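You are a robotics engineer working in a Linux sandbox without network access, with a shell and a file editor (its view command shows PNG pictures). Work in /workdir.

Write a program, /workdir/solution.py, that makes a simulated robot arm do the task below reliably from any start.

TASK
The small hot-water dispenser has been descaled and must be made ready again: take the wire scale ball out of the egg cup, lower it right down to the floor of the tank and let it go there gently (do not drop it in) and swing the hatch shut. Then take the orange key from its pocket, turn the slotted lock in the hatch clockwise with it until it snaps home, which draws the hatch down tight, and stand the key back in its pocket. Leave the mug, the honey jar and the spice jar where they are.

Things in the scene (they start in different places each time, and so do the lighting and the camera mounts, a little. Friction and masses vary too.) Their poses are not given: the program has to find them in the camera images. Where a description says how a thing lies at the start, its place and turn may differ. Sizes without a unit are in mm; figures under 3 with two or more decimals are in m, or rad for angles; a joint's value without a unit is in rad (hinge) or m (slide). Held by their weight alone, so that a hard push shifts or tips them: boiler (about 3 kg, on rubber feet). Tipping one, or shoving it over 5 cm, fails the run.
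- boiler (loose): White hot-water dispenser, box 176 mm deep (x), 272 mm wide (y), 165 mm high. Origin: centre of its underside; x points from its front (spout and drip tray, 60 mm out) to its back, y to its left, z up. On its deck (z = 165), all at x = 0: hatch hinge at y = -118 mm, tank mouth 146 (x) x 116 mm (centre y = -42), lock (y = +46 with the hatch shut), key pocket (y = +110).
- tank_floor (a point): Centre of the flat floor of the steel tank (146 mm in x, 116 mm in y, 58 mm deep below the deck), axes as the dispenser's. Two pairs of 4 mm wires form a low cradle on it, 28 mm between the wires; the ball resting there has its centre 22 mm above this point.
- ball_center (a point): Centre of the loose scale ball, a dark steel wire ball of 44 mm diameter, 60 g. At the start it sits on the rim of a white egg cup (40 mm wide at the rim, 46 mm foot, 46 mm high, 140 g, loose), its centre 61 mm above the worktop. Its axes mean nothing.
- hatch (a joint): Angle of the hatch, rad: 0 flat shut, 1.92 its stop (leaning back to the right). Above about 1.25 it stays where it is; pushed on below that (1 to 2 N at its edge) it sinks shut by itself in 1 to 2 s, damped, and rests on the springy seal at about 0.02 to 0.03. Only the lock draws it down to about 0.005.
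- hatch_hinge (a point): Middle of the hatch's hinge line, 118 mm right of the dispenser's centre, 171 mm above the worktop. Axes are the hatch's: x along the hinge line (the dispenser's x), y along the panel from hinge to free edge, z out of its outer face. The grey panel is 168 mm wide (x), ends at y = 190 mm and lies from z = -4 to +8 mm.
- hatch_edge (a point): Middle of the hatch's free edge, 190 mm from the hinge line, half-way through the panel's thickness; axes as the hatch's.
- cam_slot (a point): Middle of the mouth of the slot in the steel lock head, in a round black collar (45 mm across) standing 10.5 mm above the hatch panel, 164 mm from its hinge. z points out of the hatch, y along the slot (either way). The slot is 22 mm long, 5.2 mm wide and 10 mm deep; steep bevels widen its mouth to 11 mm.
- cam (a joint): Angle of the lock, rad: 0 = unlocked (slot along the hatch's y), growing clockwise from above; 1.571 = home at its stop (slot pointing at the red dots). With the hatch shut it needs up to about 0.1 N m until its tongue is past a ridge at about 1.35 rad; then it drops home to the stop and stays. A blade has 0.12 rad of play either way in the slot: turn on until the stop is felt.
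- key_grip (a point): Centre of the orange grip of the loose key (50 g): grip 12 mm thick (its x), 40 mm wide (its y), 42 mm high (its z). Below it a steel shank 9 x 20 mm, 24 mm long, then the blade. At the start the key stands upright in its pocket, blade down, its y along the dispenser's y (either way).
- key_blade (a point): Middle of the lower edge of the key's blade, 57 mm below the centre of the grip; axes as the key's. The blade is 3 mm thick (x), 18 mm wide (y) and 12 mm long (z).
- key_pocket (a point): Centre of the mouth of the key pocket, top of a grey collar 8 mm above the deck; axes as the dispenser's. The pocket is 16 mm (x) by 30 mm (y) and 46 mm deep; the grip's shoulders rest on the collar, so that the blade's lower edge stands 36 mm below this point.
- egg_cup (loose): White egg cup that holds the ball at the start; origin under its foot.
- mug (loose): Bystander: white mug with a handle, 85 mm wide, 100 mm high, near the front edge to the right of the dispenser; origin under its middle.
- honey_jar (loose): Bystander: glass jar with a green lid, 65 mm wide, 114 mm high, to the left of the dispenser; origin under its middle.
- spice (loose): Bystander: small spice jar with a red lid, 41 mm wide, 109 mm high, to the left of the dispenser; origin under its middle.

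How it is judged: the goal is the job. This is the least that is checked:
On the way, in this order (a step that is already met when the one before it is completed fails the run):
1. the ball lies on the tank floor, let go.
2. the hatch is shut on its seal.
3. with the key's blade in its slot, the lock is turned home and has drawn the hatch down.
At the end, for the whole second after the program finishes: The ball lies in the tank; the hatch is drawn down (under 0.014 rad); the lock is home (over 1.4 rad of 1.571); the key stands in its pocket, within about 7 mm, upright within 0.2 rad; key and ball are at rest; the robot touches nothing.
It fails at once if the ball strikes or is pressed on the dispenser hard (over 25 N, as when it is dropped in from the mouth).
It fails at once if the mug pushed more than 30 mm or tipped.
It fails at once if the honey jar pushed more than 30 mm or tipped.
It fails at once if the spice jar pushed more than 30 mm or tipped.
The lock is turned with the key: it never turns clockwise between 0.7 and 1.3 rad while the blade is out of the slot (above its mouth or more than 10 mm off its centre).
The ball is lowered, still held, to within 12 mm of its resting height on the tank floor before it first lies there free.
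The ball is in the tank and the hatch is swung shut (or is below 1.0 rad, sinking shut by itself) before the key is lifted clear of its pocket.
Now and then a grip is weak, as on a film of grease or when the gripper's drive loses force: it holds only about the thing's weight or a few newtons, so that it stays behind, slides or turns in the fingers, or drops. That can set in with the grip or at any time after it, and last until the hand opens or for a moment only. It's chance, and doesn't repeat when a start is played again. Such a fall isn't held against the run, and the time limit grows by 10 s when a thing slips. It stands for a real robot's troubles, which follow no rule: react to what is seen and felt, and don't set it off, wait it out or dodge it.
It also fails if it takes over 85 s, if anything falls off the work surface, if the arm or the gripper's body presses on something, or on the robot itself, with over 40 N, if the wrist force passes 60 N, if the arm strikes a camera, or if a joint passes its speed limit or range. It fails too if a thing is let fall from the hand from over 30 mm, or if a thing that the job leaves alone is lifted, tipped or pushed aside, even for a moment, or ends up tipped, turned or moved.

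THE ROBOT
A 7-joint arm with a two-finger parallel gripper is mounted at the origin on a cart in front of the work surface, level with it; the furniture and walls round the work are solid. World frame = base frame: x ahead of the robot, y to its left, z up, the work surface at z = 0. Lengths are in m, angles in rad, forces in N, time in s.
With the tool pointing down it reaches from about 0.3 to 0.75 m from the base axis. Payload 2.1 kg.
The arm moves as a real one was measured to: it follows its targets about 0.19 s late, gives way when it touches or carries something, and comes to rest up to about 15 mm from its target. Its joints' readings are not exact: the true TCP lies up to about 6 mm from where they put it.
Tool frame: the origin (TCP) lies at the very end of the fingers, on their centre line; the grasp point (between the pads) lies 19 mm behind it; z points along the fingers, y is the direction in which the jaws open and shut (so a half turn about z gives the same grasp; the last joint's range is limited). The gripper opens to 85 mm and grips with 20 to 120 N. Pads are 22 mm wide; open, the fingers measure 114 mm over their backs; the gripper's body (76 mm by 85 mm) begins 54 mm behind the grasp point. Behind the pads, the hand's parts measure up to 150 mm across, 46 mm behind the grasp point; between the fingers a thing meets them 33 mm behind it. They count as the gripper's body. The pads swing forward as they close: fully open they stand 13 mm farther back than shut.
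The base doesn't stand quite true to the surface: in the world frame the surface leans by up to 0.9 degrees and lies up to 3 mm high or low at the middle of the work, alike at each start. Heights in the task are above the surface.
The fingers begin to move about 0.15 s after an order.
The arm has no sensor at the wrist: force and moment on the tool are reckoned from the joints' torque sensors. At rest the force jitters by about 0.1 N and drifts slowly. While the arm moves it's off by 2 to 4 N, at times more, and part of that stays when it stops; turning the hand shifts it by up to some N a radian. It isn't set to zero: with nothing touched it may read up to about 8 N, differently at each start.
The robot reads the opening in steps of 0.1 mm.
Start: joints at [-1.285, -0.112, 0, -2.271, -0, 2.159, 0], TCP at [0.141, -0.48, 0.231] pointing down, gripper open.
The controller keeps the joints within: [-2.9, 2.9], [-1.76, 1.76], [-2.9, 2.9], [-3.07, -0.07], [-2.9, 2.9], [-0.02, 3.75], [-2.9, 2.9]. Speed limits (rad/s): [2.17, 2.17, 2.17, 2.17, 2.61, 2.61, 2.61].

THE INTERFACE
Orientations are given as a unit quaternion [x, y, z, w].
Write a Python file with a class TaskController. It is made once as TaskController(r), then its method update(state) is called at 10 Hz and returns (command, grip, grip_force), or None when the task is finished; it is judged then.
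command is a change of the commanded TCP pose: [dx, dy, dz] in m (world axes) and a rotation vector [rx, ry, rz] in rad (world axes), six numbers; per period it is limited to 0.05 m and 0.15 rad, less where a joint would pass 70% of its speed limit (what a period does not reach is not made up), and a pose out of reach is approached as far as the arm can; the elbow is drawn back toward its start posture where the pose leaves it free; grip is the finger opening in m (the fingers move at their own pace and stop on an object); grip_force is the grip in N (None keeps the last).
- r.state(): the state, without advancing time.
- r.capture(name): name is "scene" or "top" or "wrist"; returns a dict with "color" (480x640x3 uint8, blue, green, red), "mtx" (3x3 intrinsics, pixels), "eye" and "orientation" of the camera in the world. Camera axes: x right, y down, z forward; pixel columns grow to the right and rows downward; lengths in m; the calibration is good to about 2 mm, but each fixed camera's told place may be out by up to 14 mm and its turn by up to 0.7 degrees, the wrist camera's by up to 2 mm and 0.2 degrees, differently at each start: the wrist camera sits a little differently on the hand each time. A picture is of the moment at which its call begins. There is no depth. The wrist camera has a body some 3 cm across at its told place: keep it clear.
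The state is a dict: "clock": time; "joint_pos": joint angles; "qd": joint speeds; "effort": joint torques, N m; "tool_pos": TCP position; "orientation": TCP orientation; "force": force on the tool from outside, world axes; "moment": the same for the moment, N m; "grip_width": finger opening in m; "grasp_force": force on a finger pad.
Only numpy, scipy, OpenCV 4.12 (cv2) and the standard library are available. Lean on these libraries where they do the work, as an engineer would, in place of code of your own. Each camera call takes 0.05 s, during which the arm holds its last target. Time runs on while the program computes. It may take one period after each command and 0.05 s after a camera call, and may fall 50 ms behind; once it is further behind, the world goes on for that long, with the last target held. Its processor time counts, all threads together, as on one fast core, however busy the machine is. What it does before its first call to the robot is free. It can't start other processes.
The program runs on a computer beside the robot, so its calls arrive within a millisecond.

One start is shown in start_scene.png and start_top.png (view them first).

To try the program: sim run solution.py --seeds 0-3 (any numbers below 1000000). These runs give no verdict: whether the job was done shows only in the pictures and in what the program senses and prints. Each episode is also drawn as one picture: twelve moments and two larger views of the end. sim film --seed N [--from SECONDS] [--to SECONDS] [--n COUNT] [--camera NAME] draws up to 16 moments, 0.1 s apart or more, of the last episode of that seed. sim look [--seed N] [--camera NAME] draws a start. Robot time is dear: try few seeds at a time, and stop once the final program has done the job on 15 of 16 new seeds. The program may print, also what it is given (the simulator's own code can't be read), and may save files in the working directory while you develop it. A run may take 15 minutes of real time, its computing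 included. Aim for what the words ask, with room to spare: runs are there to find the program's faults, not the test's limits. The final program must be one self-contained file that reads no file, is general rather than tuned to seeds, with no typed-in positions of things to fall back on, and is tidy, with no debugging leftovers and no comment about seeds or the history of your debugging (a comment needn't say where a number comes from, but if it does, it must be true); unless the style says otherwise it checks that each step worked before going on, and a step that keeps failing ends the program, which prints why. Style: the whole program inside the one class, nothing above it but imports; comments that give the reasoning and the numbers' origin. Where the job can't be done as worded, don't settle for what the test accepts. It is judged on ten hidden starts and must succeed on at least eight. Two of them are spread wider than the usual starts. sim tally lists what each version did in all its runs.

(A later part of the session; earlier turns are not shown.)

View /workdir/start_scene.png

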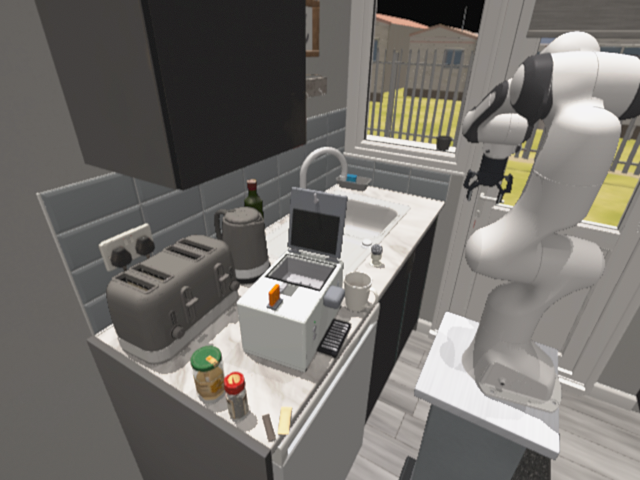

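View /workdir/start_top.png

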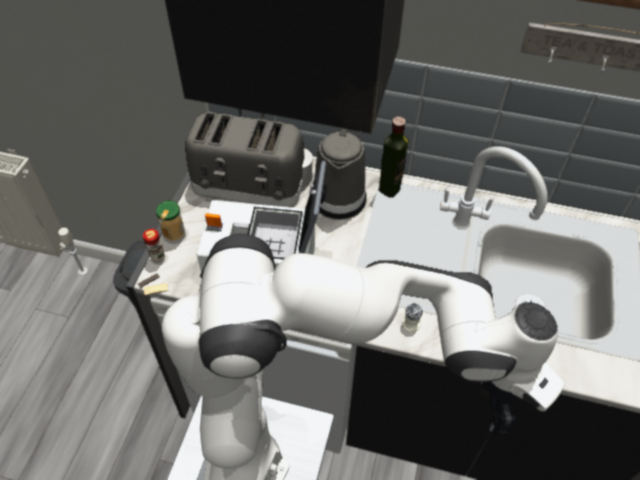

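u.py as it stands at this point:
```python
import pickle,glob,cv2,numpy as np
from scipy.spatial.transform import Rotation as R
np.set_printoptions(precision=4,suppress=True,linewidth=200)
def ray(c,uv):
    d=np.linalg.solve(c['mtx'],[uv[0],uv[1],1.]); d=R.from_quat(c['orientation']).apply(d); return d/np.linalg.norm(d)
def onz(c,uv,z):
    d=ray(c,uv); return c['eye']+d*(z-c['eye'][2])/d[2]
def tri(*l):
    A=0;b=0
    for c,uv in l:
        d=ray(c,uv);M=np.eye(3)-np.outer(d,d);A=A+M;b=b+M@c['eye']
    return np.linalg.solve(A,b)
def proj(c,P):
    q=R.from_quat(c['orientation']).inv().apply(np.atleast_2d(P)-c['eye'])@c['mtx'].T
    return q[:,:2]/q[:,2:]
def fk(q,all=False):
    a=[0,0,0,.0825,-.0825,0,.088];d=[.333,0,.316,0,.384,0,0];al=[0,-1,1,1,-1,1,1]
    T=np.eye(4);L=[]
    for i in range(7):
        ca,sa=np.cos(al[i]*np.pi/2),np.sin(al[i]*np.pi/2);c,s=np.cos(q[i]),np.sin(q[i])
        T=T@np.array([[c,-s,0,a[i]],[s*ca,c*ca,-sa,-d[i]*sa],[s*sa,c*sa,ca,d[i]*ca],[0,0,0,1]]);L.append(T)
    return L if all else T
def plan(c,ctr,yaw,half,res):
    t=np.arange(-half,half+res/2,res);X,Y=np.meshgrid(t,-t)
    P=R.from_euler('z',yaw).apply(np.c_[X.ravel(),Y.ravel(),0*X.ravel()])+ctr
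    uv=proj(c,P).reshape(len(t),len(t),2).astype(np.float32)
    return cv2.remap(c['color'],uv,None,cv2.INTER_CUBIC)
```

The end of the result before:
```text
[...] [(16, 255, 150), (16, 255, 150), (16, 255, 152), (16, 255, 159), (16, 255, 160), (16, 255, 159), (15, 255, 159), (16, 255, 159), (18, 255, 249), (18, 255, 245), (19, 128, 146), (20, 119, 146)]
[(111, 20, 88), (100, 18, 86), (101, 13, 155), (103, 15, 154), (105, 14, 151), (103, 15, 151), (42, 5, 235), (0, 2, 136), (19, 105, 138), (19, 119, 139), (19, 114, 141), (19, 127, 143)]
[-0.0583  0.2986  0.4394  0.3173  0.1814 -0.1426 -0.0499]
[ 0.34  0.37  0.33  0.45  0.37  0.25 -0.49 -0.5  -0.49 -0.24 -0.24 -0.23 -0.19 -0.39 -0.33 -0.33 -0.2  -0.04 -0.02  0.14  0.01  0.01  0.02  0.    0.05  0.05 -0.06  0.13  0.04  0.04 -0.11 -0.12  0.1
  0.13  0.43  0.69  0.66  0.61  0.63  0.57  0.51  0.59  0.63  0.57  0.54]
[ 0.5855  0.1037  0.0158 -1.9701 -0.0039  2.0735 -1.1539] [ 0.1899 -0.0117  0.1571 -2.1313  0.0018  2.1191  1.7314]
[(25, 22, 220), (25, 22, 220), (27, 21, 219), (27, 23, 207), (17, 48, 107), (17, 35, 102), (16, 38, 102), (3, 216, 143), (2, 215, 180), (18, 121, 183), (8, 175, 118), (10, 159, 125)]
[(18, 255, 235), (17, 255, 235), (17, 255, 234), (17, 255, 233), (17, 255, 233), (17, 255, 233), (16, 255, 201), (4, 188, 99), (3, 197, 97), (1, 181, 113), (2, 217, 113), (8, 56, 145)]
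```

```bash
cd /workdir; cat > solution.py <<'E'
import itertools

import cv2
import numpy as np
from scipy import ndimage, optimize
from scipy.spatial.transform import Rotation


class TaskController:
    """Puts the scale ball in the tank, shuts the hatch, locks it and returns the key."""

    class Failed(Exception):
        """A step cannot be done; the program ends and says why."""

    class Slipped(Exception):
        """The thing in the hand has left the fingers."""

    DECK = 0.165
    TANK = np.array([0.0, -0.042, 0.107])
    HINGE = np.array([0.0, -0.118, 0.171])
    POCKET = np.array([0.0, 0.110, 0.173])
    DOTS = np.array([0.0, 0.046, 0.1835])
    BALL_R = 0.022
    BALL_IN_CUP = 0.061
    GRIP_HALF = np.array([0.006, 0.020, 0.021])
    BLADE = np.array([0.0, 0.0, -0.057])
    SEAL_HALF = (0.0775, 0.0625)
    SEAL_Z = 0.168
    DOT_GAP = 0.062
    CUPBOARD_X = 0.62
    CUPBOARD_Z = 0.45
    OVER_HATCH = 0.395
    QUARTER = np.pi / 2
    UP = np.array([0.0, 0.0, 1.0])

    def __init__(self, r):
        self.r = r
        self.job = None
        self.opening = 0.085
        self.grip_force = 40.0
        self.min_width = None
        self.trim = np.zeros(6)
        self.servo_axes = np.ones(6)
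        self.origin = None
        self.yaw = 0.0

    # ------------------------------------------------------------------ control loop

    def update(self, state):
        self.state = state
        self.pos = np.array(state["tool_pos"])
        self.rot = Rotation.from_quat(state["orientation"])
        if self.job is None:
            heading = self.rot.apply([1, 0, 0])
            self.ref = self.pose(self.pos, np.arctan2(heading[1], heading[0]))
            self.past = [self.ref] * 4
            self.sent = (self.pos, self.rot)
            self.job = self.run()
        try:
            next(self.job)
        except StopIteration:
            return None
        return self.servo(), self.opening, self.grip_force

    def servo(self):
        expected = 0.28 * self.past[-2] + 0.44 * self.past[-3] + 0.28 * self.past[-4]
        error = self.error_to(expected) * self.servo_axes
        travel = np.abs(self.ref - self.past[-4])
        calm = 1 / (1 + (np.linalg.norm(travel[:3]) / 0.04) ** 2 + (travel[3] / 0.4) ** 2)
        axis_calm = 1 / (1 + (np.r_[travel[:3] / 0.01, travel[4:] / 0.05, travel[3] / 0.05]) ** 2)
        limit = np.array([0.02] * 3 + [0.07] * 3)
        error = np.clip(error, -limit / 3, limit / 3)
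        self.trim = np.clip(self.trim + 0.25 * calm * axis_calm * error, -limit, limit)
        offset = self.trim + 0.4 * error
        move = self.ref[:3] + offset[:3] - self.sent[0]
        turn = (Rotation.from_rotvec(offset[3:]) * self.attitude(self.ref) * self.sent[1].inv()).as_rotvec()
        move *= min(1.0, 0.048 / max(np.linalg.norm(move), 1e-9))
        turn *= min(1.0, 0.145 / max(np.linalg.norm(turn), 1e-9))
        self.sent = (self.sent[0] + move, Rotation.from_rotvec(turn) * self.sent[1])
        self.past = self.past[1:] + [self.ref]
        return np.r_[move, turn]

    # ------------------------------------------------------------------ poses and motion

    @staticmethod
    def pose(position, heading, lean=(0.0, 0.0)):
        return np.r_[position, heading, lean]

    @staticmethod
    def attitude(pose):
        return Rotation.from_rotvec([pose[4], pose[5], 0]) * Rotation.from_euler("xz", [np.pi, pose[3]])

    def error_to(self, pose):
        return np.r_[pose[:3] - self.pos, (self.attitude(pose) * self.rot.inv()).as_rotvec()]

    def at_height(self, z, pose=None):
        pose = (self.ref if pose is None else pose).copy()
        pose[2] = z
        return pose

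    def on_boiler(self, point):
        return self.origin + Rotation.from_euler("z", self.yaw).apply(point)

    def in_boiler(self, point):
        return Rotation.from_euler("z", -self.yaw).apply(point - self.origin)

    def clear_pose(self, position, heading):
        reach = max(0.05, 0.035 + 0.06 * np.cos(heading - np.pi / 4))
        lean = (position[0] + 0.06 - self.CUPBOARD_X) / 0.23
        if position[2] + 0.205 > self.CUPBOARD_Z:
            lean = (position[0] + reach + 0.015 - self.CUPBOARD_X) / 0.18
        return self.pose(position, heading, (0.0, -np.clip(lean, 0.0, 0.3)))

    def tick(self, count=1):
        for _ in range(count):
            yield
            if self.min_width is not None and self.state["grip_width"] < self.min_width:
                self.min_width = None
                raise self.Slipped

    def move(self, *poses, speed=0.25, stop=None):
        start, legs, clock, last, span = self.ref, [], 0.0, self.ref, 0.0
        for pose in poses:
            step = pose - last
            length, angle = np.linalg.norm(step[:3]), np.linalg.norm(step[3:])
            before, span = span, max(length / speed, 2.2 * np.sqrt(length), angle / 0.9, 0.2)
            clock -= 0.3 * min(before, span)
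            legs.append((clock, span, step))
            clock, last = clock + span, pose
        rest = np.array(self.state["force"])
        for t in np.arange(0.1, clock + 0.1, 0.1):
            self.ref = start + sum(step * (1 - np.cos(np.pi * np.clip((t - t0) / span, 0, 1))) / 2
                                   for t0, span, step in legs)
            yield from self.tick()
            if np.linalg.norm(self.state["force"] - rest) > 25:
                self.ref = np.r_[self.pos, self.ref[3:]]
                raise self.Failed("the arm met something in its way")

    def settle(self, tolerance=0.001, limit=1.5):
        good = 0
        for count in range(round(limit * 10)):
            yield from self.tick()
            error = self.error_to(self.ref) * self.servo_axes
            near = np.linalg.norm(error[:3]) < tolerance and np.linalg.norm(error[3:]) < 10 * tolerance
            good = good + 1 if near else 0
            if good >= 2 and count >= 3:
                break

    def lower(self, z, speed, force=4.0):
        self.servo_axes = np.array([1, 1, 0, 1, 1, 1.0])
        rest = self.state["force"][2]
        touched, waited = False, 0
        while not touched and waited < 4:
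            self.ref = self.at_height(max(z, self.ref[2] - speed / 10))
            waited += self.ref[2] <= z
            yield from self.tick()
            touched = self.state["force"][2] - rest > force
        if touched:
            self.ref = self.past[-3]
        return touched

    def free(self):
        self.servo_axes = np.ones(6)

    def fingers(self, opening, force=None):
        self.min_width = None
        self.opening = opening
        self.grip_force = force or self.grip_force
        yield from self.tick(3)
        for _ in range(12):
            before = self.state["grip_width"]
            yield from self.tick()
            if abs(self.state["grip_width"] - before) < 0.0003:
                break

    # ------------------------------------------------------------------ camera geometry

    def picture(self, name="wrist"):
        shot = dict(self.r.capture(name))
        shot["axes"] = Rotation.from_quat(shot["orientation"]).as_matrix()
        shot["log"] = np.log(cv2.cvtColor(shot["color"], cv2.COLOR_BGR2GRAY).astype(np.float32) + 8)
        return shot

    @staticmethod
    def project(shot, points):
        image = (points - shot["eye"]) @ shot["axes"] @ shot["mtx"].T
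        return image[..., :2] / image[..., 2:]

    @staticmethod
    def rays(shot, pixels):
        pixels = np.asarray(pixels, float)
        ones = np.ones(pixels.shape[:-1] + (1,))
        rays = np.concatenate([pixels, ones], -1) @ np.linalg.inv(shot["mtx"]).T @ shot["axes"].T
        return rays / np.linalg.norm(rays, axis=-1, keepdims=True)

    def on_level(self, shot, pixels, z):
        rays = self.rays(shot, pixels)
        return shot["eye"] + rays * (z - shot["eye"][2]) / rays[..., 2:]

    @staticmethod
    def sample(image, pixels):
        return ndimage.map_coordinates(image, [pixels[..., 1], pixels[..., 0]], order=1, mode="nearest")

    @staticmethod
    def disc(size):
        return cv2.getStructuringElement(cv2.MORPH_ELLIPSE, (int(size) | 1,) * 2)

    @staticmethod
    def grid(half, step):
        ticks = np.arange(-half, half + step / 2, step)
        return np.array([(x, y, 0.0) for x in ticks for y in ticks])

    # ------------------------------------------------------------------ seeing the dispenser

    def seal_outline(self, count):
        a, b = self.SEAL_HALF
        along = np.linspace(-0.9, 0.9, count)
        points = [(a * t, b * s, 0) for s in (1, -1) for t in along]
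        points += [(a * s, b * t, 0) for s in (1, -1) for t in along]
        normals = np.repeat([(0, 1, 0), (0, -1, 0), (1, 0, 0), (-1, 0, 0)], count, 0)
        return np.array(points) + [0, self.TANK[1], self.SEAL_Z], normals.astype(float)

    def seal_ridges(self, shot, centre):
        width = 0.005 * shot["mtx"][0, 0] / np.linalg.norm(centre - shot["eye"])
        kernel = np.ones((int(1.6 * width + 2) | 1,) * 2, np.uint8)
        return cv2.morphologyEx(shot["log"], cv2.MORPH_BLACKHAT, kernel), width

    def search_seal(self, shot, anchor, anchor_local, shifts, yaws):
        ridges, width = self.seal_ridges(shot, anchor)
        ridges = cv2.GaussianBlur(np.minimum(ridges, 0.6), (0, 0), 0.45 * width) / 0.6
        outline = self.seal_outline(10)[0] - anchor_local
        best = (-1.0, None, None)
        for yaw in yaws:
            turn = Rotation.from_euler("z", yaw)
            points = anchor + shifts[:, None] + turn.apply(outline)
            scores = self.sample(ridges, self.project(shot, points)).mean(1)
            if scores.max() > best[0]:
                best = (scores.max(), anchor + shifts[scores.argmax()] - turn.apply(anchor_local), yaw)
        return best

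    def find_boiler(self, shot):
        grip = self.POCKET + self.GRIP_HALF * self.UP
        _, _, stats, centres = cv2.connectedComponentsWithStats(self.orange(shot, 140))
        blobs = [i for i in 1 + np.argsort(-stats[1:, 4])[:3] if stats[i, 4] > 30]
        fits = [self.search_seal(shot, self.on_level(shot, centres[i], grip[2]), grip,
                                 self.grid(0.012, 0.003), np.arange(-0.8, 0.8, 0.02)) for i in blobs]
        score, origin, yaw = max(fits, key=lambda fit: fit[0], default=(0, None, None))
        if score < 0.3:
            return False
        self.origin, self.yaw = origin, yaw
        return True

    def refine_boiler(self, shot, doubt):
        local = np.array([0, self.TANK[1], self.SEAL_Z])
        centre = self.on_boiler(local)
        _, origin, yaw = self.search_seal(shot, centre, local, self.grid(doubt, 0.003),
                                          self.yaw + np.arange(-0.09, 0.1, 0.03))
        ridges, _ = self.seal_ridges(shot, centre)
        outline, normals = self.seal_outline(25)
        across = np.linspace(-0.007, 0.007, 29)
        fit = np.r_[origin, yaw]
        for _ in range(2):
            turn = Rotation.from_euler("z", fit[3])
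            probes = fit[:3] + turn.apply(outline)[:, None] + across[:, None] * turn.apply(normals)[:, None]
            pixels = self.project(shot, probes)
            depth = self.sample(ridges, pixels)
            seen = depth.max(1) > 0.35
            if seen.sum() < 40:
                return False
            weight = np.maximum(depth - 0.6 * depth.max(1, keepdims=True), 0)[seen, :, None]
            found = (pixels[seen] * weight).sum(1) / weight.sum(1)

            def misfit(v):
                points = self.on_level(shot, found, v[2] + self.SEAL_Z) - v[:3]
                points = Rotation.from_euler("z", -v[3]).apply(points)
                return ((points - outline[seen]) * normals[seen]).sum(1) * 1000

            result = optimize.least_squares(misfit, fit, loss="cauchy", f_scale=0.5, x_scale=[1, 1, 1, 10])
            fit = result.x
        if (np.abs(result.fun) < 1).sum() < 40 or abs(fit[2]) > 0.02:
            return False
        self.origin, self.yaw = fit[:3], fit[3]
        return True

    # ------------------------------------------------------------------ seeing the ball

    def fit_ball(self, shot, smooth, centre):
        angles = np.linspace(0, 2 * np.pi, 48, endpoint=False)
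        for spread in (0.4, 0.15):
            distance = np.linalg.norm(centre - shot["eye"])
            axis = (centre - shot["eye"]) / distance
            side = np.cross(axis, shot["axes"][:, 0])
            side /= np.linalg.norm(side)
            spokes = np.outer(np.cos(angles), side) + np.outer(np.sin(angles), np.cross(axis, side))
            radii = self.BALL_R * np.linspace(1 - spread, 1 + spread, 41)
            pixels = self.project(shot, centre + spokes[:, None] * radii[:, None])
            pitch = np.linalg.norm(pixels[:, 1] - pixels[:, 0], axis=1, keepdims=True)
            slope = np.gradient(self.sample(smooth, pixels), axis=1) / pitch
            seen = slope.max(1) > 0.03
            if seen.sum() < 20:
                return centre, 0.0
            edge = self.rays(shot, pixels[np.arange(len(angles)), slope.argmax(1)][seen])

            def misfit(c):
                return (np.linalg.norm(np.cross(edge, c - shot["eye"]), axis=1) - self.BALL_R) * 1000

            result = optimize.least_squares(misfit, centre, loss="cauchy", f_scale=4 * spread, max_nfev=15)
            centre = result.x
        return centre, (np.abs(result.fun) < 1.2).sum() / len(angles)

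    def find_ball(self, shot, levels, near=None):
        best, best_score = None, 0.0
        for level in levels:
            radius = self.BALL_R * shot["mtx"][0, 0] / (shot["eye"][2] - level)
            core = cv2.morphologyEx(cv2.GaussianBlur(shot["log"], (0, 0), 0.7), cv2.MORPH_OPEN, self.disc(radius / 4 + 1))
            wires = (shot["log"] - core > 0.12).astype(np.float32)
            small, texture = (cv2.resize(i, None, fx=0.25, fy=0.25, interpolation=cv2.INTER_AREA) for i in (core, wires))
            dark = cv2.GaussianBlur(small, (0, 0), radius / 3) - cv2.GaussianBlur(small, (0, 0), radius / 7)
            likely = np.clip(dark, 0, None) * cv2.GaussianBlur(texture, (0, 0), radius / 7)
            rows, columns = np.nonzero((likely == ndimage.maximum_filter(likely, 7)) & (likely > 0.005))
            guesses = self.on_level(shot, np.c_[columns, rows] * 4 + 1.5, level)
            guesses = guesses[np.argsort(-likely[rows, columns])]
            if near is not None:
                guesses = guesses[np.linalg.norm(guesses - near, axis=1) < 0.04]
            for guess in guesses[:3]:
                centre, roundness = self.fit_ball(shot, core, guess)
                face = centre + self.grid(0.013, 0.001) @ shot["axes"].T
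                wiry = self.sample(wires, self.project(shot, face)).mean()
                size_fits = abs(centre[2] - level) < 0.012 + 0.08 * (shot["eye"][2] - level)
                if size_fits and wiry > 0.15 and roundness > max(0.5, best_score):
                    best, best_score = self.on_level(shot, self.project(shot, centre), level), roundness
                    self.ball_raw = (centre, roundness, wiry)
        return best

    # ------------------------------------------------------------------ seeing lock and key

    def find_dots(self, shot, doubt):
        blue, green, red = cv2.split(shot["color"].astype(np.float32))
        redness = (red - np.maximum(green, blue)) / (red + 10)
        mask = ((redness > 0.3) & (green - blue < 0.15 * red)).astype(np.uint8)
        _, _, stats, centres = cv2.connectedComponentsWithStats(mask)
        expected = self.on_boiler(self.DOTS)
        area = np.pi * (0.003 * shot["mtx"][0, 0] / np.linalg.norm(expected - shot["eye"])) ** 2
        centres = centres[(stats[:, 4] > 0.5 * area) & (stats[:, 4] < 2 * area)]
        for pair in itertools.permutations(centres, 2):
            a, b = self.on_level(shot, pair, expected[2])
            scale = self.DOT_GAP / np.linalg.norm(a - b)
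            middle = shot["eye"] + ((a + b) / 2 - shot["eye"]) * scale
            yaw = np.arctan2(a[1] - b[1], a[0] - b[0])
            if np.linalg.norm(middle - expected) < doubt and abs(yaw - self.yaw) < 0.1:
                return middle, yaw
        return None

    def lock_angle(self, shot, mouth):
        along = np.linspace(-1, 1, 13)
        edges = [((s * 0.0016, 0.008 * t, -0.003), (s * 0.004, 0.008 * t, -0.003)) for s in (1, -1) for t in along]
        edges += [((s * 0.0142, 0.010 * t, 0), (s * 0.012, 0.010 * t, 0)) for s in (1, -1) for t in along]
        edges += [((0.009 * t, s * 0.0162, 0), (0.009 * t, s * 0.014, 0)) for s in (1, -1) for t in along]
        edges = np.array(edges)
        shifts = mouth + self.grid(0.002, 0.0005)[:, None, None]
        angles = np.arange(-0.5, 2.0, 0.02)
        scores = []
        for angle in angles:
            turn = Rotation.from_euler("z", self.yaw - angle).as_matrix()
            values = self.sample(shot["log"], self.project(shot, shifts + edges @ turn.T))
            scores.append(np.tanh(values[..., 1] - values[..., 0]).mean(1).max())
        scores = ndimage.gaussian_filter1d(scores, 2)
        return angles[scores.argmax()] if scores.max() > 0.25 else None

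    def orange(self, shot, saturation=170):
        hsv = cv2.cvtColor(shot["color"], cv2.COLOR_BGR2HSV)
        return cv2.inRange(hsv, (8, saturation, 60), (24, 255, 255))

    def fit_key(self, shot, centre, turn, doubt):
        rounding = 0.003
        corners = np.array(list(itertools.product((1, -1), repeat=3)))
        bulge = np.array([d for d in itertools.product((0, 1), repeat=3) if any(d)], float)
        bulge *= rounding / np.linalg.norm(bulge, axis=1, keepdims=True)
        body = (corners[:, None] * (self.GRIP_HALF - rounding + bulge)).reshape(-1, 3)

        def placed(v):
            v = v * doubt
            return centre + turn.apply(v[:3]), turn * Rotation.from_rotvec(v[3:])

        def outline(v):
            position, attitude = placed(v)
            return cv2.convexHull(self.project(shot, position + attitude.apply(body)).astype(np.float32))

        mask = cv2.morphologyEx(self.orange(shot), cv2.MORPH_OPEN, self.disc(5))
        area = cv2.contourArea(outline(np.zeros(6)))
        pixel = tuple(self.project(shot, centre))
        blobs = [c for c in cv2.findContours(mask, cv2.RETR_EXTERNAL, cv2.CHAIN_APPROX_NONE)[0]
                 if cv2.contourArea(c) > 0.3 * area and cv2.pointPolygonTest(c, pixel, True) > -60]
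        if not blobs:
            return None
        edge = max(blobs, key=cv2.contourArea)[::3, 0].astype(float).tolist()

        def misfit(v):
            hull = outline(v[:6])
            gaps = np.array([cv2.pointPolygonTest(hull, p, True) for p in edge]) - v[6]
            return np.r_[np.sign(gaps) * np.sqrt(np.log1p(gaps ** 2)), 2 * v]

        result = optimize.least_squares(misfit, np.zeros(7), lambda v: optimize.approx_fprime(v, misfit, 0.01),
                                        max_nfev=25, ftol=1e-3)
        self.key_raw = (result.x, np.mean(np.abs(result.fun[:-7]) < 1.1), outline(result.x[:6]))
        if np.mean(np.abs(result.fun[:-7]) < 1.1) < 0.6:
            return None
        return placed(result.x[:6])

    # ------------------------------------------------------------------ the job

    def run(self):
        try:
            if not any(self.find_boiler(self.picture("scene")) for _ in range(3)):
                raise self.Failed("the dispenser is not to be seen")
            yield from self.ball_into_tank()
            yield from self.shut_hatch()
            yield from self.lock_hatch()
            print("Done.")
        except self.Failed as reason:
            print(f"Stopped: {reason}.")

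    def ball_into_tank(self):
        for _ in range(4):
            ball = yield from self.search_ball()
            try:
                yield from self.pick_ball(ball)
                yield from self.place_ball()
                return
            except self.Slipped:
                print("The ball slipped; looking for it again.")
                self.free()
                yield from self.fingers(0.07)
                yield from self.move(self.at_height(self.OVER_HATCH))
        raise self.Failed("the ball keeps slipping")

    def search_ball(self):
        for offset in (0.38, 0.55, 0.30):
            yield from self.move(self.pose([self.origin[0] - 0.06, self.origin[1] - offset, 0.28], -self.QUARTER))
            yield from self.settle(0.01)
            ball = self.find_ball(self.picture(), [self.BALL_IN_CUP])
            if ball is not None:
                return ball
        raise self.Failed("the ball is not to be seen")

    def pick_ball(self, ball):
        self.opening = 0.075
        yield from self.move(self.pose(ball + 0.05 * self.UP, -self.QUARTER))
        yield from self.settle(0.004)
        ball = self.find_ball(self.picture(), [ball[2]], ball)
        if ball is None:
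            raise self.Slipped
        yield from self.move(self.pose(ball - 0.014 * self.UP, -self.QUARTER), speed=0.07)
        yield from self.settle(0.0015)
        self.find_ball(self.picture(), [ball[2]], ball)
        yield from self.fingers(0.0, 40.0)
        self.min_width = 0.034
        yield from self.move(self.at_height(self.ref[2] + 0.02), speed=0.05)

    def place_ball(self):
        def over_tank(z):
            return self.clear_pose(self.on_boiler([0, self.TANK[1], z]), self.yaw - self.QUARTER)

        yield from self.move(self.at_height(self.OVER_HATCH + 0.01), over_tank(self.OVER_HATCH + 0.01))
        yield from self.settle(0.01)
        if not any(self.refine_boiler(self.picture(), 0.045) for _ in range(3)):
            raise self.Failed("the tank mouth is not to be seen")
        yield from self.move(over_tank(0.21))
        yield from self.settle(0.004)
        self.refine_boiler(self.picture(), 0.012)
        rest = self.TANK[2] + self.BALL_R - 0.014
        yield from self.move(over_tank(rest + 0.016), speed=0.09)
        yield from self.settle(0.002)
        touched = yield from self.lower(self.ref[2] - 0.032, 0.016, 3.5)
        yield from self.tick(2)
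        yield from self.fingers(0.065)
        self.free()
        yield from self.move(over_tank(0.22))
        yield from self.settle(0.01)
        self.find_ball(self.picture(), [self.origin[2] + self.TANK[2] + self.BALL_R])

    def shut_hatch(self):
        def behind(angle, radius=0.168):
            point = self.HINGE + [-0.04, radius * np.cos(angle), radius * np.sin(angle)]
            return self.clear_pose(self.on_boiler(point), self.yaw - self.QUARTER)

        self.opening = 0.02
        yield from self.move(self.at_height(self.OVER_HATCH), self.at_height(self.OVER_HATCH, behind(2.25, 0.185)),
                             behind(2.25, 0.185))
        yield from self.move(*[behind(a) for a in (1.9, 1.5, 1.1)], speed=0.09)
        self.opening = 0.045
        view = self.clear_pose(self.on_boiler([-0.04, 0.09, 0.30]), self.yaw + self.QUARTER)
        yield from self.move(view)
        yield from self.settle(0.01)
        dots = self.find_dots(self.picture(), 0.025)
        if dots is None:
            raise self.Failed("the hatch is not shut")
        self.anchor(dots)

    def anchor(self, dots):
        self.yaw = dots[1]
        self.origin = self.origin + dots[0] - self.on_boiler(self.DOTS)

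    def blade_pose(self, point, heading):
        pose = self.pose(point, heading, self.ref[4:])
        pose[:3] -= self.attitude(pose).apply(self.held[0] + self.held[1].apply(self.BLADE))
        return pose

    def see_held(self, shot, doubt):
        key = self.fit_key(shot, self.pos + self.rot.apply(self.held[0]), self.rot * self.held[1], doubt)
        if key is not None:
            self.held = (self.rot.inv().apply(key[0] - self.pos), self.rot.inv() * key[1])

    def lock_hatch(self):
        grip = self.POCKET + self.GRIP_HALF * self.UP
        yield from self.move(self.clear_pose(self.on_boiler(grip + 0.04 * self.UP), self.yaw + self.QUARTER))
        yield from self.settle(0.003)
        shot = self.picture()
        self.anchor(self.find_dots(shot, 0.01))
        angle = self.lock_angle(shot, self.on_boiler(self.DOTS + 0.01 * self.UP))
        key = self.fit_key(shot, self.on_boiler(grip), Rotation.from_euler("z", self.yaw),
                           [0.004, 0.004, 0.0005, 0.02, 0.02, 0.1])
        yield from self.move(self.clear_pose(key[0] - 0.015 * self.UP, self.yaw + self.QUARTER), speed=0.07)
        yield from self.settle()
        yield from self.fingers(0.0, 70.0)
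        self.min_width = 0.007
        self.held = (self.rot.inv().apply(key[0] - self.pos) * [1, 0, 1], self.attitude(self.ref).inv() * Rotation.from_euler("z", self.yaw))
        self.see_held(self.picture(), [0.003, 0.003, 0.0002, 0.002, 0.002, 0.002])
        home = self.ref
        carry = self.on_boiler(self.DOTS)[2] + 0.018
        yield from self.move(self.at_height(self.blade_pose(carry * self.UP, self.ref[3])[2]), speed=0.08)
        heading = self.yaw + self.QUARTER - angle
        yield from self.move(self.blade_pose(self.on_boiler(self.DOTS + 0.017 * self.UP), heading), speed=0.1)
        yield from self.settle(0.003)
        shot = self.picture()
        self.anchor(self.find_dots(shot, 0.01))
        self.see_held(shot, [0.001, 0.001, 0.003, 0.03, 0.002, 0.002])
        yield from self.move(self.blade_pose(self.on_boiler(self.DOTS + 0.014 * self.UP), heading))
        yield from self.settle(0.0007)
        yield from self.lower(self.ref[2] - 0.024, 0.015)
        yield from self.tick(3)
        self.picture()
        self.servo_axes = np.array([0, 0, 0, 1, 1, 0.0])
        end = self.yaw + self.QUARTER - 1.571 - 0.2
        while self.ref[3] > end:
            self.ref = self.ref - [0, 0, 0, 0.06 if self.ref[3] > end + 0.3 else 0.02, 0, 0]
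            yield from self.tick()
        yield from self.tick(4)
        self.picture()
        yield from self.move(self.pose(self.ref[:3], self.yaw, self.ref[4:]))
        yield from self.tick(3)
        self.free()
        yield from self.move(self.at_height(self.blade_pose(carry * self.UP, self.ref[3])[2]), speed=0.05)
        yield from self.move(self.at_height(self.ref[2], home))
        yield from self.settle(0.002)
        shot = self.picture()
        dots = self.find_dots(shot, 0.01)
        self.lock_angle(shot, dots[0] + 0.01 * self.UP)
        self.see_held(shot, [0.001, 0.001, 0.003, 0.03, 0.002, 0.002])
        yield from self.move(self.at_height(home[2] + 0.008, home), speed=0.05)
        yield from self.lower(home[2] - 0.01, 0.02)
        yield from self.fingers(0.045)
        self.free()
        yield from self.move(self.at_height(home[2] + 0.06))
        yield from self.settle(0.005)
        self.fit_key(self.picture(), self.on_boiler(grip), Rotation.from_euler("z", self.yaw),
                     [0.004, 0.004, 0.003, 0.1, 0.1, 0.1])
E
cat > hook.py <<'E'

import pickle as _pk
_Base=TaskController
class TaskController(_Base):
    def __init__(s,r):
        super().__init__(r); s._log=[]; s._pics=[]; s._ev=[]; s._id=None
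        np.set_printoptions(precision=4,suppress=True,linewidth=200)
    def _say(s,*a):
        t='%.1f #%d '%(s.state['clock'],len(s._pics)-1)+' '.join(str(x) for x in a); s._ev.append(t)
        if VERBOSE: print(t)
    def _save(s):
        _pk.dump((s._log,s._pics,s._ev),open('/workdir/d/%s_%s.pkl'%(TAG,s._id),'wb')); print('id',s._id)
    def update(s,st):
        if s._id is None: s._id='%05d'%(abs(st['force'][0]*1e4)%1e5)
        try: c=super().update(st)
        except Exception:
            import traceback; print(traceback.format_exc()); c=None
        g=s.job;names=[]
        while g is not None and hasattr(g,'gi_code'): names.append(g.gi_code.co_name); g=g.gi_yieldfrom
        s._log.append(dict(st,ref=s.ref.copy(),trim=s.trim.copy(),ph='/'.join(n for n in names[1:] if n!='tick'),op=s.opening))
        if c is None or 84.5<st['clock']<84.66: s._save()
        return c
    def picture(s,name='wrist'):
        p=super().picture(name); s._pics.append(dict({k:v for k,v in p.items() if k!='log'},st=s.state,name=name,origin=s.origin,yaw=s.yaw)); return p
    def find_boiler(s,*a):
        r=super().find_boiler(*a); s._say('boiler',r,s.origin,round(s.yaw,3)); return r
    def refine_boiler(s,*a):
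        r=super().refine_boiler(*a); s._say('refine',r,s.origin,round(s.yaw,3)); return r
    def find_ball(s,*a):
        s.ball_raw=None; r=super().find_ball(*a); s._pics[-1]['ball']=(a[1:],r); s._say('ball',r,s.ball_raw); return r
    def find_dots(s,*a):
        r=super().find_dots(*a); s._say('dots',r and (r[0],(r[0]-s.on_boiler(s.DOTS))*1e3,round(r[1],3))); return r
    def lock_angle(s,*a):
        r=super().lock_angle(*a); s._pics[-1]['lock']=(a[1:],r); s._say('angle',r); return r
    def fit_key(s,*a):
        s.key_raw=None; r=super().fit_key(*a); s._pics[-1]['key']=(a[1:],r,s.key_raw)
        s._say('key',r and (s.in_boiler(r[0])*1e3,(Rotation.from_euler('z',-s.yaw)*r[1]).as_rotvec(),'hand',s.rot.inv().apply(r[0]-s.pos)*1e3),s.key_raw and s.key_raw[:2]); return r
E
cat > go.sh <<'E'
#!/bin/bash
# usage: go.sh TAG SEEDS [VERBOSE] [extra hook]
(cat solution.py; echo "TAG='$1'; VERBOSE=${3:-0}"; cat hook.py; [ -n "$4" ] && cat $4) > dev.py
sim run dev.py --seeds $2
E
chmod +x go.sh
cat >> u.py <<'E'
def shot(c):
    c=dict(c);c['axes']=R.from_quat(c['orientation']).as_matrix();c['log']=np.log(cv2.cvtColor(c['color'],cv2.COLOR_BGR2GRAY).astype(np.float32)+8);return c
E
cat > t1.py <<'E'
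from u import *
from solution import TaskController as T
import time
cv2.setNumThreads(1)
def tm(f,*a):
    t=time.process_time();r=f(*a);print('  %s %.0fms'%(f.__name__,1e3*(time.process_time()-t)),end=' ');return r
for f in sorted(glob.glob('d/s0_*')):
    t=T(None);print(tm(t.find_boiler,shot(pickle.load(open(f,'rb'))['scene'])),t.origin,t.yaw)
for f in sorted(glob.glob('d/p1_*')):
    log,pics,B,yaw=pickle.load(open(f,'rb'));t=T(None);t.origin=B;t.yaw=yaw;t.ball_raw=None
    for n in('survey','low','tank_hi'):print(tm(t.find_ball,shot(pics[n]),[.061]),t.ball_raw)
    for n,d in(('tank_hi',.045),('tank_lo',.012)):print(tm(t.refine_boiler,shot(pics[n]),d),t.origin,t.yaw)
    for n in('lock_hi','lock_lo','key'):
        s=shot(pics[n]);d=tm(t.find_dots,s,.025);t.anchor(d);print(t.origin,tm(t.lock_angle,s,d[0]+[0,0,.01]))
        k=tm(t.fit_key,s,t.on_boiler([0,.11,.194]),R.from_euler('z',t.yaw),[0.004, 0.004, 0.003, 0.02, 0.02, 0.1]);print(k and t.in_boiler(k[0]),t.key_raw[:2])
E
python3 t1.py
```

```text
  find_boiler 40ms True [0.4985 0.2176 0.    ] 0.18000000000000083
  find_boiler 38ms True [ 0.4755  0.1794 -0.    ] -0.1799999999999995
  find_boiler 38ms True [ 0.489   0.1496 -0.    ] -0.1799999999999995
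  find_boiler 19ms True [ 0.4879  0.153  -0.    ] 0.0400000000000007
  find_boiler 18ms True [ 0.5341  0.2167 -0.    ] -0.15999999999999948
  find_boiler 36ms True [ 0.5125  0.1584 -0.    ] -0.03999999999999937
  find_boiler 34ms True [ 0.5179  0.1949 -0.    ] -0.05999999999999939
  find_boiler 19ms True [ 0.4848  0.1932 -0.    ] -0.11999999999999944
  find_ball 26ms [ 0.4143 -0.3841  0.061 ] (array([ 0.4138, -0.3915,  0.0487]), np.float64(0.8541666666666666), np.float32(0.30185825))
  find_ball 23ms None (array([ 0.4138, -0.3915,  0.0487]), np.float64(0.8541666666666666), np.float32(0.30185825))
  find_ball 28ms None (array([ 0.4138, -0.3915,  0.0487]), np.float64(0.8541666666666666), np.float32(0.30185825))
  refine_boiler 29ms True [ 0.507   0.1402 -0.001 ] -0.1967124949587634
  refine_boiler 15ms True [ 0.5058  0.1447 -0.0012] -0.18971350671978204
  find_dots 12ms   lock_angle 160ms [0.5088 0.1478 0.0009] 0.3000000000000007
  fit_key 7ms [-0.0002  0.1113  0.1938] (array([-0.0441,  0.3204, -0.0826, -0.091 , -0.5463, -0.1758,  1.138 ]), np.float64(0.6486486486486487))
  find_dots 3ms   lock_angle 163ms [0.5073 0.149  0.0009] 0.3000000000000007
  fit_key 7ms [-0.0001  0.1119  0.1925] (array([-0.0209,  0.4862, -0.5058,  0.1068, -0.0649,  0.015 ,  0.802 ]), np.float64(1.0))
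  find_dots 6ms   lock_angle 165ms [0.508  0.1491 0.0019] 0.3000000000000007
  fit_key 8ms [-0.      0.1108  0.1932] (array([-0.01  ,  0.2078, -0.2702, -0.0352, -0.3952, -0.0654,  1.1564]), np.float64(1.0))
  find_ball 16ms None None
  find_ball 29ms [ 0.4156 -0.181   0.061 ] (array([ 0.4151, -0.1814,  0.0539]), np.float64(0.6666666666666666), np.float32(0.28047344))
  find_ball 28ms None (array([ 0.4151, -0.1814,  0.0539]), np.float64(0.6666666666666666), np.float32(0.28047344))
  refine_boiler 28ms True [ 0.5035  0.1954 -0.0009] 0.17592262273449583
  refine_boiler 16ms True [ 0.5014  0.1992 -0.0016] 0.18264314208746782
  find_dots 2ms   lock_angle 166ms [0.5064 0.2028 0.001 ] 0.1800000000000006
  fit_key 6ms [0.0001 0.1116 0.1938] (array([ 0.0128,  0.3933, -0.0792, -0.0132, -0.5618, -0.3126,  1.15  ]), np.float64(0.7058823529411765))
  find_dots 2ms   lock_angle 159ms [0.505  0.2041 0.0007] 0.1600000000000006
  fit_key 6ms [0.0003 0.1116 0.1926] (array([ 0.0821,  0.4108, -0.475 ,  0.1783,  0.0073, -0.188 ,  0.5788]), np.float64(0.8873239436619719))
  find_dots 2ms   lock_angle 154ms [0.5056 0.2043 0.0019] 0.1800000000000006
  fit_key 5ms [-0.0001  0.1105  0.1929] (array([-0.0295,  0.1353, -0.3607,  0.022 ,  0.098 , -0.1553,  0.9575]), np.float64(0.84375))
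```

```bash
cd /workdir; cat > t2.py <<'E'
from u import *
from solution import TaskController as T
o=[]
class U(T):
    def fit_ball(s,sh,core,g):
        r=super().fit_ball(sh,core,g);print('   ',g,r);s.core=core
        p=s.project(sh,g);cv2.circle(s.im,tuple(p.astype(int)),2,(0,255,0),-1)
        p=s.project(sh,r[0]);cv2.circle(s.im,tuple(p.astype(int)),int(391*.022/np.linalg.norm(r[0]-sh['eye'])),(0,0,255),1)
        return r
for f in sorted(glob.glob('d/p1_*')):
    log,pics,B,yaw=pickle.load(open(f,'rb'));t=U(None)
    for n in('survey','low'):
        t.im=pics[n]['color'].copy();print(t.find_ball(shot(pics[n]),[.061]))
        o.append(np.vstack([t.im[:,120:520],cv2.cvtColor((np.exp(t.core)-8).astype(np.uint8),8)[:,120:520]]))
cv2.imwrite('a.png',np.hstack(o))
E
python3 t2.py
```

View /workdir/a.png

```text
    [ 0.286  -0.4461  0.061 ] (array([ 0.3164, -0.3713,  0.1504]), np.float64(0.3125))
    [ 0.4813 -0.6095  0.061 ] (array([ 0.4813, -0.6095,  0.061 ]), 0.0)
    [ 0.4139 -0.3812  0.061 ] (array([ 0.4138, -0.3915,  0.0487]), np.float64(0.8541666666666666))
[ 0.4143 -0.3841  0.061 ]
    [ 0.2772 -0.2135  0.061 ] (array([ 0.2803, -0.2096,  0.0637]), np.float64(0.375))
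    [ 0.4957 -0.3677  0.061 ] (array([ 0.4917, -0.3581,  0.0819]), np.float64(0.2708333333333333))
    [ 0.2417 -0.4454  0.061 ] (array([ 0.2417, -0.4454,  0.061 ]), 0.0)
None
    [ 0.2816 -0.4461  0.061 ] (array([ 0.2776, -0.4488,  0.0542]), np.float64(0.375))
    [ 0.4813 -0.6095  0.061 ] (array([ 0.4813, -0.6095,  0.061 ]), 0.0)
    [ 0.3471 -0.6073  0.061 ] (array([ 0.3471, -0.6073,  0.061 ]), 0.0)
None
    [ 0.3514 -0.375   0.061 ] (array([ 0.3598, -0.3381,  0.1221]), np.float64(0.375))
    [ 0.4148 -0.1802  0.061 ] (array([ 0.4151, -0.1814,  0.0539]), np.float64(0.6666666666666666))
    [ 0.2772 -0.2135  0.061 ] (array([ 0.2886, -0.2085,  0.077 ]), np.float64(0.2708333333333333))
[ 0.4156 -0.181   0.061 ]
```

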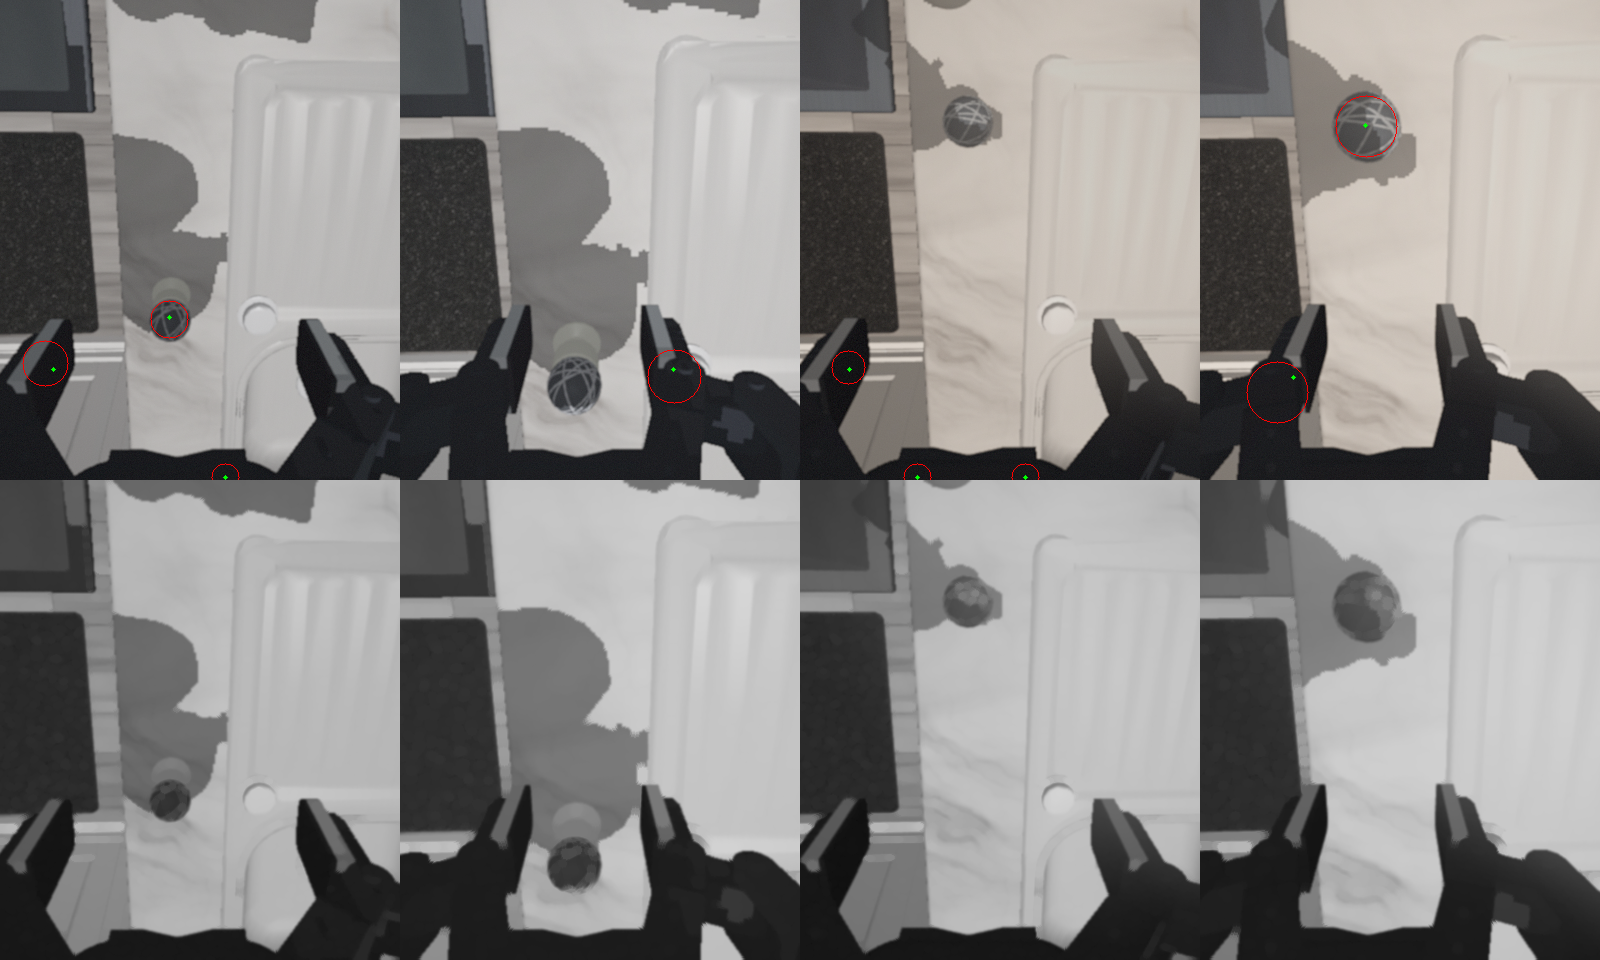

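```bash
cd /workdir; python3 - <<'E'
s=open('solution.py').read()
s=s.replace('''wires = (shot["log"] - core > 0.12).astype(np.float32)''','''wires = (np.exp(shot["log"]) > 1.08 * np.exp(core) + 8).astype(np.float32)''')
s=s.replace("np.clip(dark, 0, None)","np.clip(dark, 0, 0.15)").replace("guesses[:3]","guesses[:6]").replace("wiry > 0.15","wiry > 0.1").replace("likely > 0.005","likely > 0.003")
s=s.replace("gaps = np.array([cv2.pointPolygonTest(hull, p, True) for p in edge]) - v[6]","gaps = np.array([cv2.pointPolygonTest(hull, p, True) for p in edge]) - 1.0 - 0.3 * v[6]")
open('solution.py','w').write(s)
E
python3 t1.py | grep ball; ./go.sh a 0-1 1
```

```text
  find_ball 36ms [ 0.4143 -0.3841  0.061 ] (array([ 0.4138, -0.3915,  0.0487]), np.float64(0.8541666666666666), np.float32(0.23203579))
  find_ball 23ms [ 0.4159 -0.3815  0.061 ] (array([ 0.4153, -0.3887,  0.0522]), np.float64(0.6875), np.float32(0.3394797))
  find_ball 45ms None (array([ 0.4153, -0.3887,  0.0522]), np.float64(0.6875), np.float32(0.3394797))
  find_ball 41ms [ 0.4148 -0.1834  0.061 ] (array([ 0.4146, -0.1836,  0.0571]), np.float64(0.8125), np.float32(0.19266482))
  find_ball 33ms [ 0.4155 -0.181   0.061 ] (array([ 0.415 , -0.1814,  0.054 ]), np.float64(0.6666666666666666), np.float32(0.24741007))
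  find_ball 47ms None (array([ 0.415 , -0.1814,  0.054 ]), np.float64(0.6666666666666666), np.float32(0.24741007))
seed 0: ran (45.53 s, 0.17 s of it while the program computed)
  peaks (forces smoothed over 0.04 s; joint_speed as a share of its limit): {'wrist_N': 7.82, 'joint_speed': 0.5}
  printed:
    0.0 #0 boiler True [ 0.489   0.1496 -0.    ] -0.18
    2.0 #1 ball [ 0.4144 -0.3836  0.061 ] (array([ 0.4131, -0.3989,  0.0374]), np.float64(0.7083333333333334), np.float32(0.23571937))
    3.7 #2 ball [ 0.4154 -0.3793  0.061 ] (array([ 0.4152, -0.3824,  0.0531]), np.float64(0.7916666666666666), np.float32(0.2827651))
    5.2 #3 ball [ 0.4162 -0.3786  0.061 ] (array([ 0.416 , -0.3825,  0.0548]), np.float64(0.8333333333333334), np.float32(0.2745157))
    9.6 #4 refine True [ 0.5067  0.14   -0.0013] -0.197
    11.1 #5 refine True [ 0.5053  0.1453 -0.002 ] -0.192
    15.5 #6 ball [0.4974 0.1033 0.127 ] (array([0.4971, 0.1021, 0.1234]), np.float64(0.6458333333333334), np.float32(0.34042025))
    23.4 #7 dots (array([0.5173, 0.1931, 0.1857]), array([3.2118, 2.6754, 4.2397]), np.float64(-0.193))
    25.4 #8 dots (array([0.5166, 0.1942, 0.1848]), array([-0.7553,  1.0756, -0.8999]), np.float64(-0.189))
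    25.4 #8 angle 0.3000000000000007
    25.4 #8 key (array([  0.2227, 110.6555, 193.9613]), array([ 0.0031, -0.0058, -0.0183]), 'hand', array([ 0.4035, -2.3818, 41.0592])) (array([ 0.0557,  0.1639, -0.0773,  0.154 , -0.2891, -0.1826,  0.2495]), np.float64(1.0))
    28.3 #9 key (array([ -0.4923, 111.9803, 193.9302]), array([ 0.0004, -0.0006,  0.0012]), 'hand', array([  1.5934,  -0.3739, -14.9931])) (array([-0.1246,  0.4419, -0.1555,  0.0473,  0.0131, -0.0963,  0.2753]), np.float64(0.8715596330275229))
    30.4 #10 dots (array([0.5167, 0.1936, 0.1846]), array([ 0.13  , -0.5911, -0.2607]), np.float64(-0.191))
    30.4 #10 key (array([ -1.69  ,  45.4746, 256.8861]), array([ 0.009 ,  0.0055, -0.2895]), 'hand', array([  2.1034,  -0.3341, -13.3926])) (array([ 0.0397,  0.5099, -0.5335,  0.6156,  0.0586, -0.0951,  0.0153]), np.float64(0.8317757009345794))
    40.4 #13 dots (array([0.5167, 0.194 , 0.1847]), array([0.01  , 0.4058, 0.1562]), np.float64(-0.191))
    40.4 #13 angle 0.3000000000000007
    40.4 #13 key (array([ -1.4463, 114.6058, 258.963 ]), array([0.029 , 0.0031, 0.0035]), 'hand', array([  2.2588,  -0.3127, -13.5149])) (array([ 0.0213,  0.1576,  0.0398,  0.2234,  0.0205, -0.0761, -0.2015]), np.float64(0.8691588785046729))
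    44.2 #14 key (array([  0.8565, 111.6894, 194.2456]), array([0.0182, 0.0004, 0.0009]), 'hand', array([ 0.7572, -0.646 , 46.4371])) (array([ 0.2141,  0.4223,  0.0819,  0.1822,  0.0037,  0.0092, -0.0126]), np.float64(1.0))
    Done.
    id 18835
seed 1: ran (46.13 s, 0.18 s of it while the program computed)
  peaks (forces smoothed over 0.04 s; joint_speed as a share of its limit): {'wrist_N': 3.7, 'joint_speed': 0.49}
  printed:
    0.0 #0 boiler True [0.4985 0.2176 0.    ] 0.18
    2.2 #1 ball [ 0.416  -0.1836  0.061 ] (array([ 0.4154, -0.186 ,  0.0525]), np.float64(0.75), np.float32(0.3030452))
    3.7 #2 ball [ 0.417  -0.1791  0.061 ] (array([ 0.4168, -0.1812,  0.0559]), np.float64(0.7916666666666666), np.float32(0.38987374))
    5.2 #3 ball [ 0.4174 -0.1777  0.061 ] (array([ 0.4173, -0.1785,  0.0598]), np.float64(0.875), np.float32(0.45189574))
    9.2 #4 refine True [ 0.5033  0.1953 -0.0015] 0.176
    10.7 #5 refine True [ 0.5007  0.1998 -0.0021] 0.183
    15.1 #6 ball [0.5088 0.1567 0.1269] (array([0.5092, 0.1538, 0.1187]), np.float64(0.6458333333333334), np.float32(0.36494234))
    22.9 #7 dots (array([0.4979, 0.2486, 0.1847]), array([5.6663, 3.5744, 3.2851]), np.float64(0.18))
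    25.0 #8 dots (array([0.4971, 0.2495, 0.1853]), array([-0.8868,  0.8849,  0.6302]), np.float64(0.182))
    25.0 #8 angle 0.1600000000000006
    25.0 #8 key (array([  0.065 , 110.8566, 193.9524]), array([ 0.0069,  0.0037, -0.0144]), 'hand', array([ 1.1631, -2.2716, 39.5499])) (array([ 0.0162,  0.2142, -0.0952,  0.345 ,  0.186 , -0.1443, -0.0976]), np.float64(0.8243243243243243))
    28.0 #9 key (array([  1.3359, 111.6925, 193.9086]), array([-0.0004, -0.0005, -0.0003]), 'hand', array([  1.1548,   1.6547, -15.0253])) (array([ 0.5516,  0.2786, -0.2233,  0.04  ,  0.2417, -0.1889,  0.5786]), np.float64(0.794392523364486))
    30.0 #10 dots (array([0.4969, 0.2488, 0.1843]), array([-0.1199, -0.6999, -1.0727]), np.float64(0.182))
    30.0 #10 key (array([  0.5482,  47.4795, 257.6742]), array([ 0.0081,  0.003 , -0.1597]), 'hand', array([  1.8977,   1.7201, -13.9623])) (array([ 0.0657,  0.7429, -0.3543,  0.4813,  0.1886, -0.0628,  0.2052]), np.float64(0.8148148148148148))
    41.1 #13 dots (array([0.4972, 0.2495, 0.1832]), array([ 0.2401,  0.693 , -1.0826]), np.float64(0.181))
    41.1 #13 angle 1.5600000000000018
    41.1 #13 key (array([  1.6599, 113.9864, 258.4752]), array([0.0266, 0.0014, 0.0015]), 'hand', array([  2.3697,   1.7669, -12.9894])) (array([ 0.0474,  0.4579, -0.3266,  0.3131,  0.2521, -0.0853, -0.0395]), np.float64(0.8504672897196262))
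    44.8 #14 key (array([  2.6389, 113.4441, 193.1451]), array([ 0.0508,  0.0202, -0.0044]), 'hand', array([ 2.2183,  0.7392, 48.3513])) (array([ 0.6597,  0.861 , -0.285 ,  0.5082,  0.2021, -0.044 ,  0.4413]), np.float64(0.8507462686567164))
    Done.
    id 02230
seed 0 drawn, picture: /workdir/pics/film_12_0.png
seed 1 drawn, picture: /workdir/pics/film_12_1.png
2 run
```

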